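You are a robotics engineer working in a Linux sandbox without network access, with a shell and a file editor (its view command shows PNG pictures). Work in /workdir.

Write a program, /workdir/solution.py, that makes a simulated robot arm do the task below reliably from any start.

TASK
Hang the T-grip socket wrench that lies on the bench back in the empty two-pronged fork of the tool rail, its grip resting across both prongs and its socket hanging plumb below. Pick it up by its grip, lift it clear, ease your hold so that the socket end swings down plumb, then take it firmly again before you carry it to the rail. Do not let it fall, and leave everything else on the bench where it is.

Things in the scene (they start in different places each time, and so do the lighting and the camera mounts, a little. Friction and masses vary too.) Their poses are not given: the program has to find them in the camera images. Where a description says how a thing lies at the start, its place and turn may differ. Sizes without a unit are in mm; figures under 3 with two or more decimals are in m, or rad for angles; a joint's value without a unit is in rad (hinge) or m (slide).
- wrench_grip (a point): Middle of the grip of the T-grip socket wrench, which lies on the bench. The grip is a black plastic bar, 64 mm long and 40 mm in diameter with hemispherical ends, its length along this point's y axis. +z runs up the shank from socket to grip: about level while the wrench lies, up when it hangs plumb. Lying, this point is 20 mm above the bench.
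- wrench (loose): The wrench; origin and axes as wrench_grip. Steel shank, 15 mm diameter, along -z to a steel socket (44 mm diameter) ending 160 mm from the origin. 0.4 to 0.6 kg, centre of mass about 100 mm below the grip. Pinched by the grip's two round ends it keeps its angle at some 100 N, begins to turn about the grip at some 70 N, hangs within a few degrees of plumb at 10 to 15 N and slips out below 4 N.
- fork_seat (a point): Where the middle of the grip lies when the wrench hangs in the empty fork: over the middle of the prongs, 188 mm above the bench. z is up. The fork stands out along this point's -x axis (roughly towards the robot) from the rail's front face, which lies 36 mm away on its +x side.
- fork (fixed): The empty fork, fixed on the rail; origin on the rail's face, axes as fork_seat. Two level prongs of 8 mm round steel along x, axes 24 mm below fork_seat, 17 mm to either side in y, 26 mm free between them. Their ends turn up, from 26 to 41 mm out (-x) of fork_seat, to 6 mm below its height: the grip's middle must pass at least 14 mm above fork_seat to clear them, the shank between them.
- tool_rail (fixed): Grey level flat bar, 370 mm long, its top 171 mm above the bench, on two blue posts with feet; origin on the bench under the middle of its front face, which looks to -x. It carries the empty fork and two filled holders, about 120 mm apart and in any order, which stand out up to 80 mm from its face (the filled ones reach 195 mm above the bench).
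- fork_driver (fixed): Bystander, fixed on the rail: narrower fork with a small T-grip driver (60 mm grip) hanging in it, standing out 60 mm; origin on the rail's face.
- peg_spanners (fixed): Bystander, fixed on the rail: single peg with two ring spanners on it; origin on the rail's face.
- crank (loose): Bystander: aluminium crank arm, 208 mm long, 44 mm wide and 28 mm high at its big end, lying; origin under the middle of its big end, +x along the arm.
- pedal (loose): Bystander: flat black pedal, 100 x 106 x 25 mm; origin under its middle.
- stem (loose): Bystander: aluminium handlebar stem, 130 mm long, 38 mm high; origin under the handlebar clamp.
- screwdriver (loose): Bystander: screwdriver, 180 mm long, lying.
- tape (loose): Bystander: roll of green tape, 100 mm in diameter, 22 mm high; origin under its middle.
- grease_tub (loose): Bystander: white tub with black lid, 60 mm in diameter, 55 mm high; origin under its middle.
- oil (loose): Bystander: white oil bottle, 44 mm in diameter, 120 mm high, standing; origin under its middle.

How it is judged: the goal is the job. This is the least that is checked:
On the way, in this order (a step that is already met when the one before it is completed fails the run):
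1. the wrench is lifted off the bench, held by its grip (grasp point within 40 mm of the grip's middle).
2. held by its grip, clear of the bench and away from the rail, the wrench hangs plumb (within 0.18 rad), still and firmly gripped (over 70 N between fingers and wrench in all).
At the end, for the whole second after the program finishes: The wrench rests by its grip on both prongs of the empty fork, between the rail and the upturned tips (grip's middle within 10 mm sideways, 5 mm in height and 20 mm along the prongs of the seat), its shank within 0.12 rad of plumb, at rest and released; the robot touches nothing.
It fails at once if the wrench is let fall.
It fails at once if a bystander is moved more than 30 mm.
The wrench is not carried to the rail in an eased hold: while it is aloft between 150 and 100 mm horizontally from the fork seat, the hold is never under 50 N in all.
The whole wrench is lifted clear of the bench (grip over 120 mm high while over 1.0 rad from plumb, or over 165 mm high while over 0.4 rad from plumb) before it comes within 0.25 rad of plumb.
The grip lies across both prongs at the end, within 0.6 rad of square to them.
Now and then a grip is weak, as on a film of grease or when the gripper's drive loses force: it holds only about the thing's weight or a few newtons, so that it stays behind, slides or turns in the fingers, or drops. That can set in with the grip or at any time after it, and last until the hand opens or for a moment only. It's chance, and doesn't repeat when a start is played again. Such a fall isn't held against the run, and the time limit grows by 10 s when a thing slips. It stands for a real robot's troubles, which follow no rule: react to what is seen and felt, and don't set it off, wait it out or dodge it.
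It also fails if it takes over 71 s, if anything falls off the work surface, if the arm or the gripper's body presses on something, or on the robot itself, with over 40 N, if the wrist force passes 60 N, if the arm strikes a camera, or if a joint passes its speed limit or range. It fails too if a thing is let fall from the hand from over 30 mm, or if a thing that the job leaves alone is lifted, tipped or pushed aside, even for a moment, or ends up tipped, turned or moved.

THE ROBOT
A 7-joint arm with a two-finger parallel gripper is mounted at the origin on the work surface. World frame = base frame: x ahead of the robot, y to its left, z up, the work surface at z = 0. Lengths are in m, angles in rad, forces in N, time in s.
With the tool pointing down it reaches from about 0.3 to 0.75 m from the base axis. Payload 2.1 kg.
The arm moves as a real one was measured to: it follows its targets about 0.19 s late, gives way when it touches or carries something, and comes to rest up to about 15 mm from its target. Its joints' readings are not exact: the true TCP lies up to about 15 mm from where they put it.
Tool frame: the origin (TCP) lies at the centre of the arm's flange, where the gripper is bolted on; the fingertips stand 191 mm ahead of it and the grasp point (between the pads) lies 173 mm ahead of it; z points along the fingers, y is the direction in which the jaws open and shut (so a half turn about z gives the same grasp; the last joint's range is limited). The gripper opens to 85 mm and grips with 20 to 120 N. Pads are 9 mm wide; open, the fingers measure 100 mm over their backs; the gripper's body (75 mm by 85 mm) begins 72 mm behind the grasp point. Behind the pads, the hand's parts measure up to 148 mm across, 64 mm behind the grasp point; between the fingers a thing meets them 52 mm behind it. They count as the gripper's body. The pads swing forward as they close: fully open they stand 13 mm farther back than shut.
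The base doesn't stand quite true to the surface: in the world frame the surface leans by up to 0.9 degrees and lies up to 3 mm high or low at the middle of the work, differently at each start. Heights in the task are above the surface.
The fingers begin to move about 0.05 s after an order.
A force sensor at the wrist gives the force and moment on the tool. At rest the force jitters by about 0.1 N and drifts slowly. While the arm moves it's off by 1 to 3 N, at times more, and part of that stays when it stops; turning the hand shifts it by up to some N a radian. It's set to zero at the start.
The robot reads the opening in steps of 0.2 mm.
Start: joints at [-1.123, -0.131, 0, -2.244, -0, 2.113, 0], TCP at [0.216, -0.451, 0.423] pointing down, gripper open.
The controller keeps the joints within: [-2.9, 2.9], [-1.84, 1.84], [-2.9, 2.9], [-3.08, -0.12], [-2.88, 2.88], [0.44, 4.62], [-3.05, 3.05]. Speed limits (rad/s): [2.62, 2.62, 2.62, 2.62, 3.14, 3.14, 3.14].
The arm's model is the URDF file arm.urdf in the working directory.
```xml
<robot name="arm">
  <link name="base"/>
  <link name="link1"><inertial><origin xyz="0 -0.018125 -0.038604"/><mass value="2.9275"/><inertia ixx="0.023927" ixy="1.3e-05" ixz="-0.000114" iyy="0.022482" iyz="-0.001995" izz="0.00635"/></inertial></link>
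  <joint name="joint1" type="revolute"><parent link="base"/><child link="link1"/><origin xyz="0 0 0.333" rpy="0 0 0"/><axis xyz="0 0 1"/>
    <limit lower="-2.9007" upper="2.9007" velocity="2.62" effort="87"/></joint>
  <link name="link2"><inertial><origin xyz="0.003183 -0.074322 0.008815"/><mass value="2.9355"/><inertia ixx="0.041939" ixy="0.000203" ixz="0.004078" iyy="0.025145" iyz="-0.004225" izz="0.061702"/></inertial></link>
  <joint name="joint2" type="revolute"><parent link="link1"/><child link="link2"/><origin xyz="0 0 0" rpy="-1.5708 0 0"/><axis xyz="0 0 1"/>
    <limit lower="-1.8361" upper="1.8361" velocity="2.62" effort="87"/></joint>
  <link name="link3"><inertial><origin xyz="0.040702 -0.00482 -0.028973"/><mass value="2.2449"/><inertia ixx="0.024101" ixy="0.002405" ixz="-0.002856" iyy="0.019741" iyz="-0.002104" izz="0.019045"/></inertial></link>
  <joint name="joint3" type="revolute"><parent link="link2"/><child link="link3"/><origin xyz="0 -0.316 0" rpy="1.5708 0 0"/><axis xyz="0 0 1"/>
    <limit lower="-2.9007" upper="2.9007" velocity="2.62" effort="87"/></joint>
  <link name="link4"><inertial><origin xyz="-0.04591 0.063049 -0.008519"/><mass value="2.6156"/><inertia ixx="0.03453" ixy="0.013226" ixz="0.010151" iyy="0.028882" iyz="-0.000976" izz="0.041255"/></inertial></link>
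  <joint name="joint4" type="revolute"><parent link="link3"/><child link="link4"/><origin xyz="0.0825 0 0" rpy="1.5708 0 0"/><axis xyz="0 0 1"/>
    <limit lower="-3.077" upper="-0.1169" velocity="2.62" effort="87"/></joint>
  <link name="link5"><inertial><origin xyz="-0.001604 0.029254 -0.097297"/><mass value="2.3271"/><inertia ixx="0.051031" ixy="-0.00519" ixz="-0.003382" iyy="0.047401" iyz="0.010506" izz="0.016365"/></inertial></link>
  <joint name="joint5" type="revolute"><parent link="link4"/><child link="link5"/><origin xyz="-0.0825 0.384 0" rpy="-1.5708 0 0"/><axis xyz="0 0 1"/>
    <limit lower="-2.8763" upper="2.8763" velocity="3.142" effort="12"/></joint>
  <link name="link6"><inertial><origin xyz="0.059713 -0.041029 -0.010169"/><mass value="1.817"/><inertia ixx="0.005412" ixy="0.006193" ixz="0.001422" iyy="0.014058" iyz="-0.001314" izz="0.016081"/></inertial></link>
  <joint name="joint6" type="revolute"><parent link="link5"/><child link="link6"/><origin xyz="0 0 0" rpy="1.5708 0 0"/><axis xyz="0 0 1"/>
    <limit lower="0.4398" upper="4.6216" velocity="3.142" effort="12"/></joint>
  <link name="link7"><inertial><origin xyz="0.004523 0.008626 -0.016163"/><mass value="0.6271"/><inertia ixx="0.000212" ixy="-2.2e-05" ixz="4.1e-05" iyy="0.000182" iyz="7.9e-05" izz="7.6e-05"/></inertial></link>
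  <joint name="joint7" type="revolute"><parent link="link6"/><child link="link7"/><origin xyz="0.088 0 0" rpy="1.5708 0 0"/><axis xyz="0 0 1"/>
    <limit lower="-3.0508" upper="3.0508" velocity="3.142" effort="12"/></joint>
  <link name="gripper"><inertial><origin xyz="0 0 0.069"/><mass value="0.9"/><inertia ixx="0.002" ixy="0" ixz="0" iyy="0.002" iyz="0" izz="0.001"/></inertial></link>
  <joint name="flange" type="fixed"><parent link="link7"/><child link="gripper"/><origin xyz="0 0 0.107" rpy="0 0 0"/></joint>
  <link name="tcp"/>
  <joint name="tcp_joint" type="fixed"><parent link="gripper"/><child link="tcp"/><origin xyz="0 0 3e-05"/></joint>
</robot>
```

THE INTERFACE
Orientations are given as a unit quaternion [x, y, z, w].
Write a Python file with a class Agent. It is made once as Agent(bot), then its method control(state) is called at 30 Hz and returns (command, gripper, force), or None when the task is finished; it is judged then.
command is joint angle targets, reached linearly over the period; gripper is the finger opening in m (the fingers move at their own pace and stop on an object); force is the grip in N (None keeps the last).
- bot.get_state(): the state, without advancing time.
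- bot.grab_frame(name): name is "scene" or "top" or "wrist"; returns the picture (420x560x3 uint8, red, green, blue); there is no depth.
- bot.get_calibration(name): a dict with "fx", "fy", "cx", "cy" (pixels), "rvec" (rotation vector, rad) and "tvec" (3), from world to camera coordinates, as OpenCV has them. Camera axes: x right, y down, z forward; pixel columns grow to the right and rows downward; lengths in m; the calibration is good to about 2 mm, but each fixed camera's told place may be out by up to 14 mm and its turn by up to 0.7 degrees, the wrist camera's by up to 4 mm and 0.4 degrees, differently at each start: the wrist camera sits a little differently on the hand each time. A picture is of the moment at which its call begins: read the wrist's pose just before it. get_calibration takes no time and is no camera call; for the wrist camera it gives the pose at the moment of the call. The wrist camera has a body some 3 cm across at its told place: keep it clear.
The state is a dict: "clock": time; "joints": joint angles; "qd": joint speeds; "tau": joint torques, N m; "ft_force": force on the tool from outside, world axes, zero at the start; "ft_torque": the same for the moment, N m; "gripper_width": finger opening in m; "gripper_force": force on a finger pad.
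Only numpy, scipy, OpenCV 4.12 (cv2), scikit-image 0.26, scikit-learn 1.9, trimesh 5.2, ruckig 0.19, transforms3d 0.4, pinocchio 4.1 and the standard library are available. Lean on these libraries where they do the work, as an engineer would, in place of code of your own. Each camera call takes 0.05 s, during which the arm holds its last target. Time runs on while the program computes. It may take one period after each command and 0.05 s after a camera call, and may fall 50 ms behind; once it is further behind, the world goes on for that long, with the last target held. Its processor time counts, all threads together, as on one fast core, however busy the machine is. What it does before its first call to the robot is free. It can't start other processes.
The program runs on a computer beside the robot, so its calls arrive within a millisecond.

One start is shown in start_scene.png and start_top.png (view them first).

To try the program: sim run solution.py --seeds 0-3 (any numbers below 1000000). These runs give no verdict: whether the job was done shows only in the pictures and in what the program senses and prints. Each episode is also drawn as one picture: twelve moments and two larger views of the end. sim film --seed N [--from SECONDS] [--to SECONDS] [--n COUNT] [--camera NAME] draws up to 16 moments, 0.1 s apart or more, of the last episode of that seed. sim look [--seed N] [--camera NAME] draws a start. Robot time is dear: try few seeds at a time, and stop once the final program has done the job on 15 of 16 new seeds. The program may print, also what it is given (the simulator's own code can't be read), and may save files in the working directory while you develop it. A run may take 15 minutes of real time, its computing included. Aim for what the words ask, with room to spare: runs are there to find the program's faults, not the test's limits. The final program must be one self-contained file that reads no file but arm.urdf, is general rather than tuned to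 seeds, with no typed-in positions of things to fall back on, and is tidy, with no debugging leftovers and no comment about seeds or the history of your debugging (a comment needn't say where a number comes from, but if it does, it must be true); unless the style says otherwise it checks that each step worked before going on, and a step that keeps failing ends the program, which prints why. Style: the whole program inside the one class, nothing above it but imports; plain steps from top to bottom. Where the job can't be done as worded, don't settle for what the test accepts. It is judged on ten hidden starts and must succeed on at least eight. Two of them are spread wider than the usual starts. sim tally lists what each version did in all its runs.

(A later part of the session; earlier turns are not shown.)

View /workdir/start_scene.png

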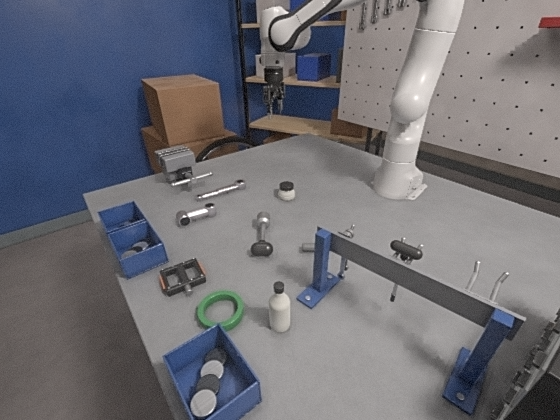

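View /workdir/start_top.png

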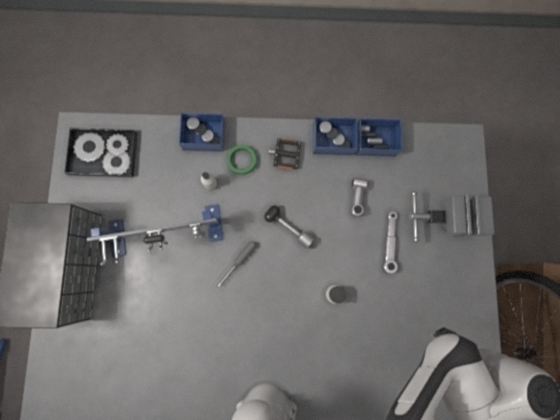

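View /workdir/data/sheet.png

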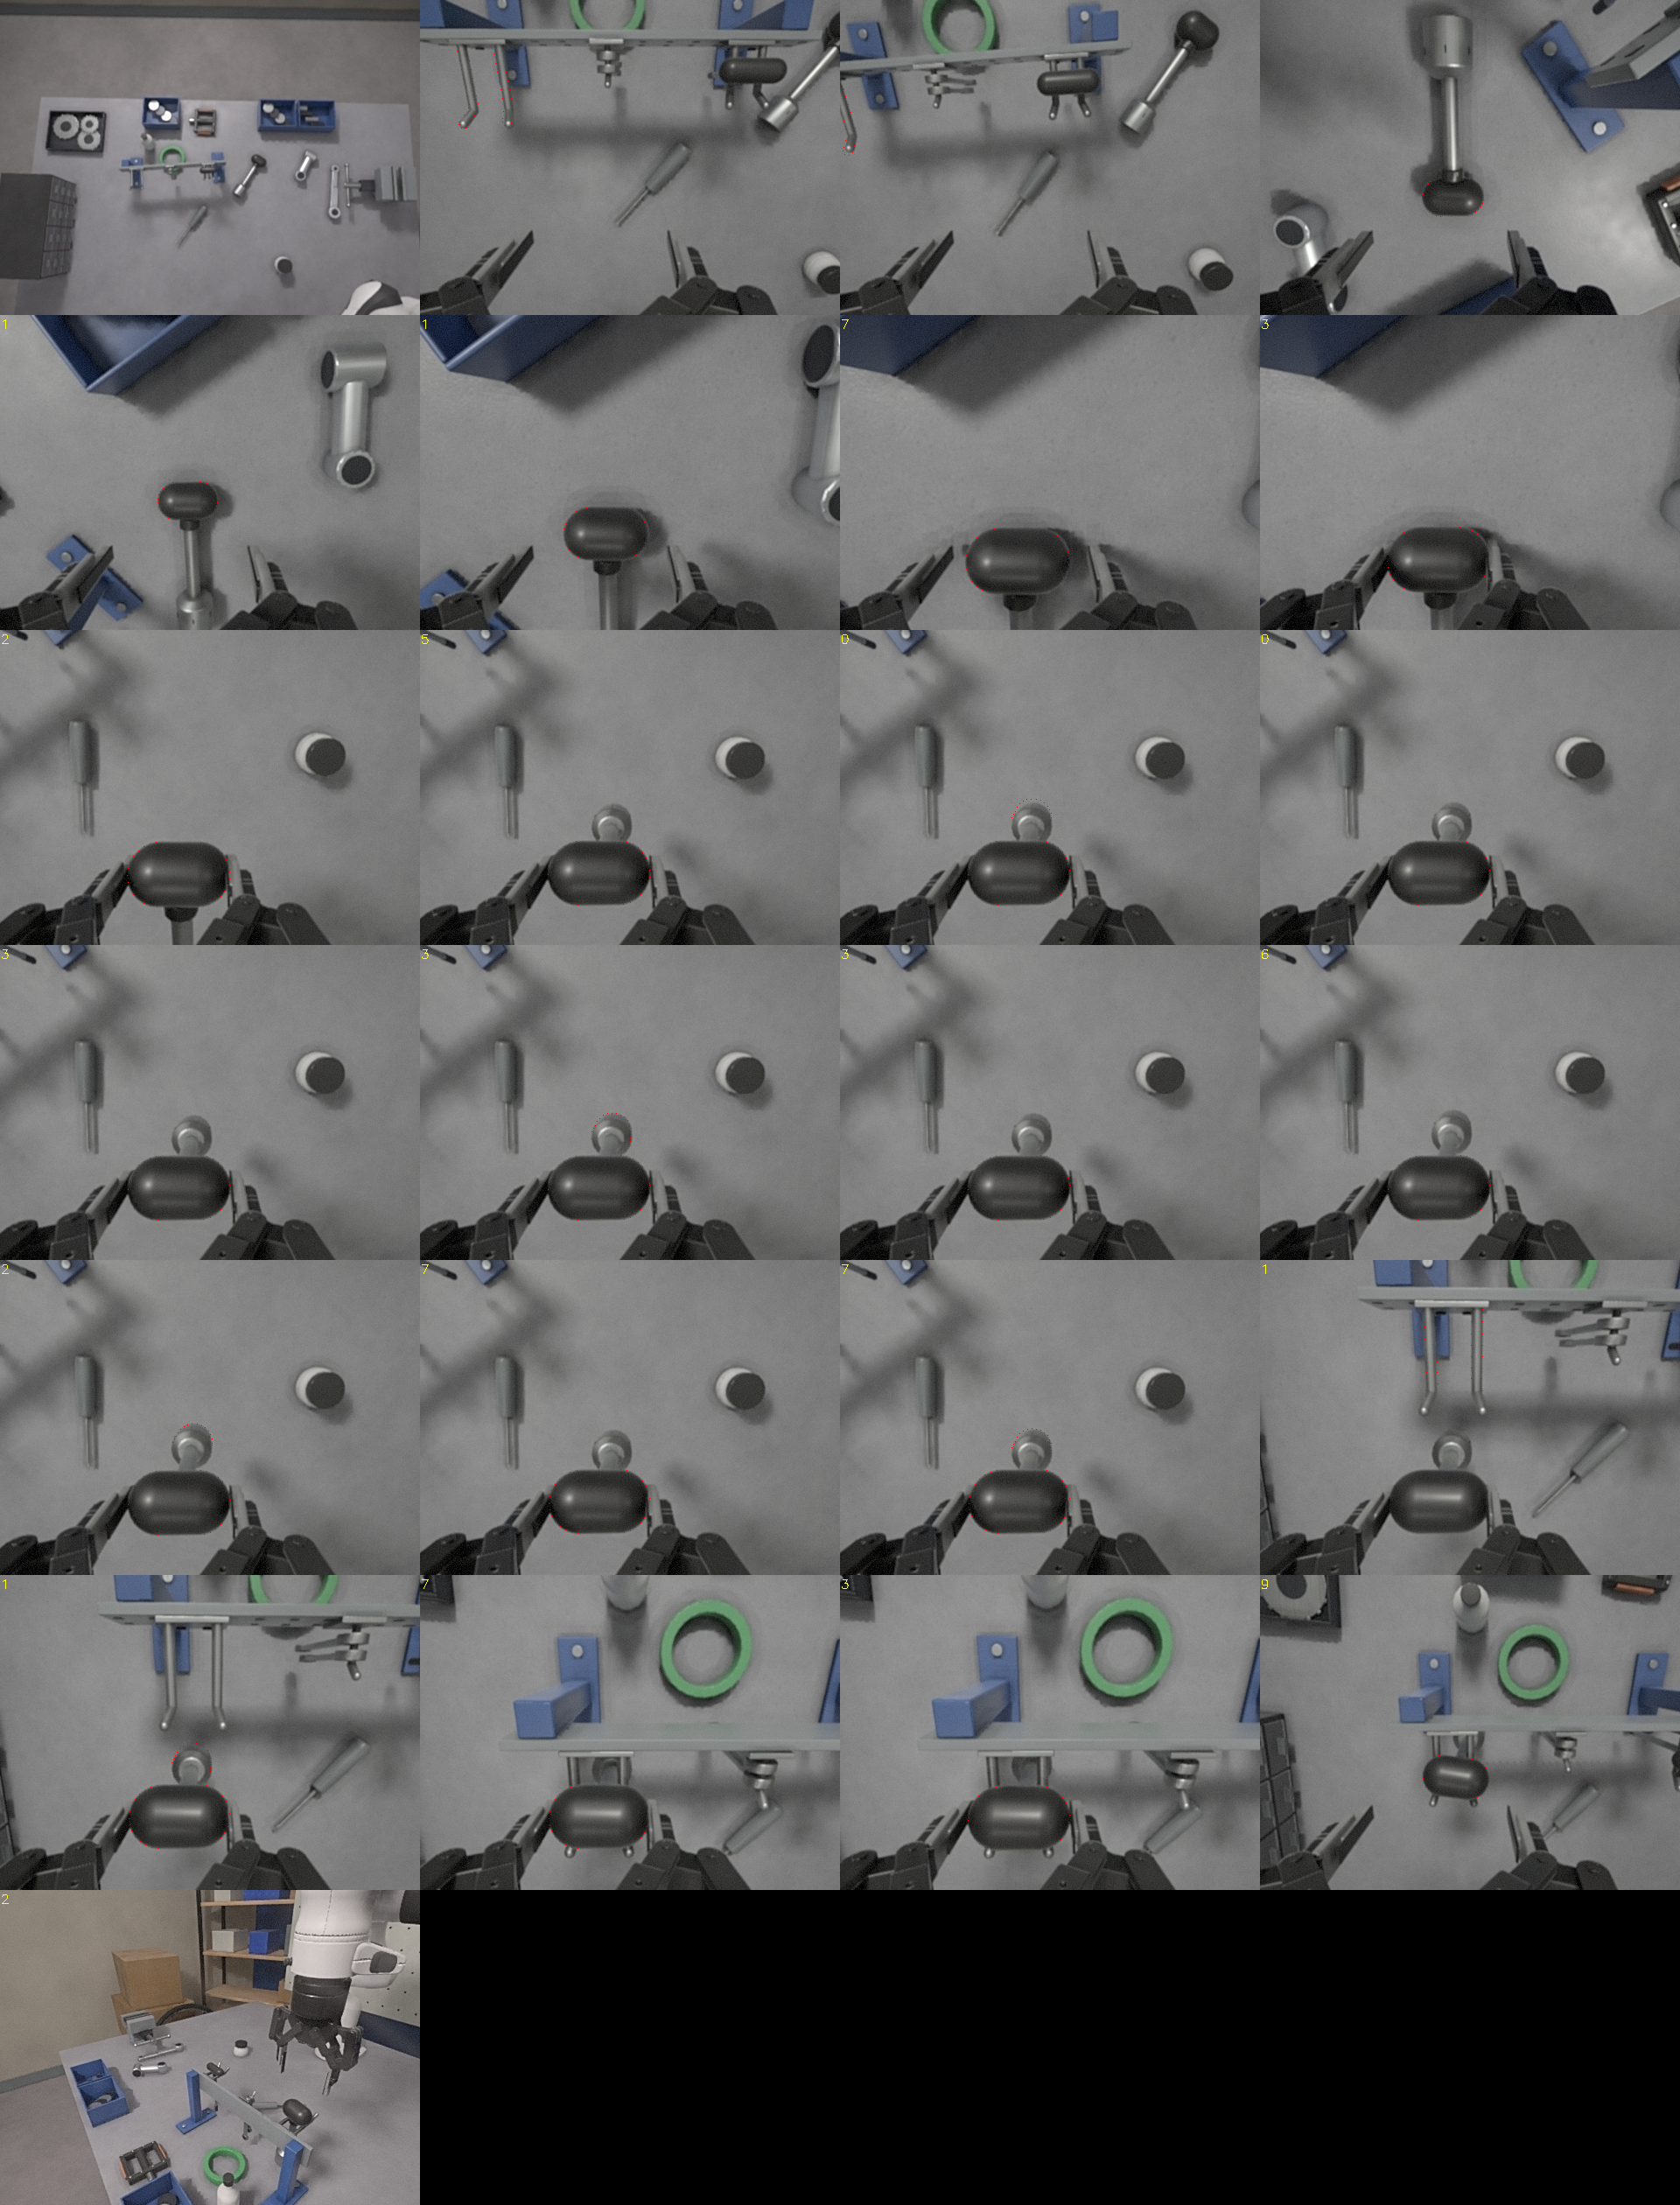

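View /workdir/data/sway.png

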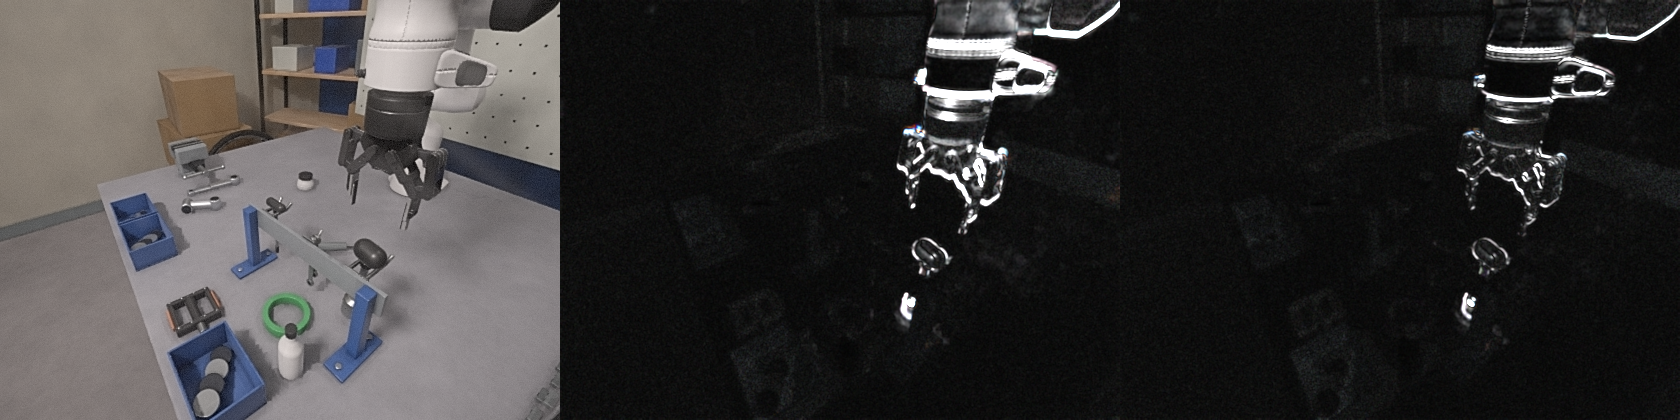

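```bash
cd /workdir; python - <<'E'
import pickle,glob,cv2,numpy as np
fr=pickle.load(open('data/fr.pkl','rb'))
log,sh,n=pickle.load(open(sorted(glob.glob('data/r_*'))[-1],'rb'))
t=np.array([l['clock'] for l in log])[-25:-1]
S=np.array([f[0][292:322,338:360].mean(2).ravel() for f in fr]);S-=S.mean(0)
u=np.linalg.svd(S,full_matrices=False)[0][:,0];print(np.diff(t).round(3),u.round(2))
w=np.linspace(6,16,500);print(2*np.pi/w[abs(np.exp(1j*np.outer(w,t))@u).argmax()])
ims=[]
for i in (1,19):
    v=sh[i][1];m=v.marks[0];c=m.mean(0).astype(int);x0=max(c[0]-80,0);y0=max(c[1]-80,0)
    im=cv2.resize(v.image[y0:y0+160,x0:x0+160,::-1],None,fx=6,fy=6,interpolation=cv2.INTER_CUBIC)
    for x in m: cv2.circle(im,tuple(((x-[x0,y0]+.5)*6-.5).round().astype(int).tolist()),2,(0,0,255),-1)
    ims.append(im)
cv2.imwrite('data/sheet.png',np.hstack(ims))
E
```

View /workdir/data/sheet.png

```text
[0.183 0.133 0.133 0.133 0.133 0.133 0.133 0.133 0.133 0.133 0.133 0.133
 0.133 0.133 0.133 0.133 0.133 0.133 0.133 0.133 0.133 0.133 0.133] [-0.29  0.22  0.26  0.03 -0.3  -0.14  0.23  0.23 -0.18 -0.29  0.09  0.24
  0.14 -0.25 -0.2   0.19  0.23 -0.01 -0.25 -0.03  0.22  0.18 -0.13 -0.18]
0.6203619842268725
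```

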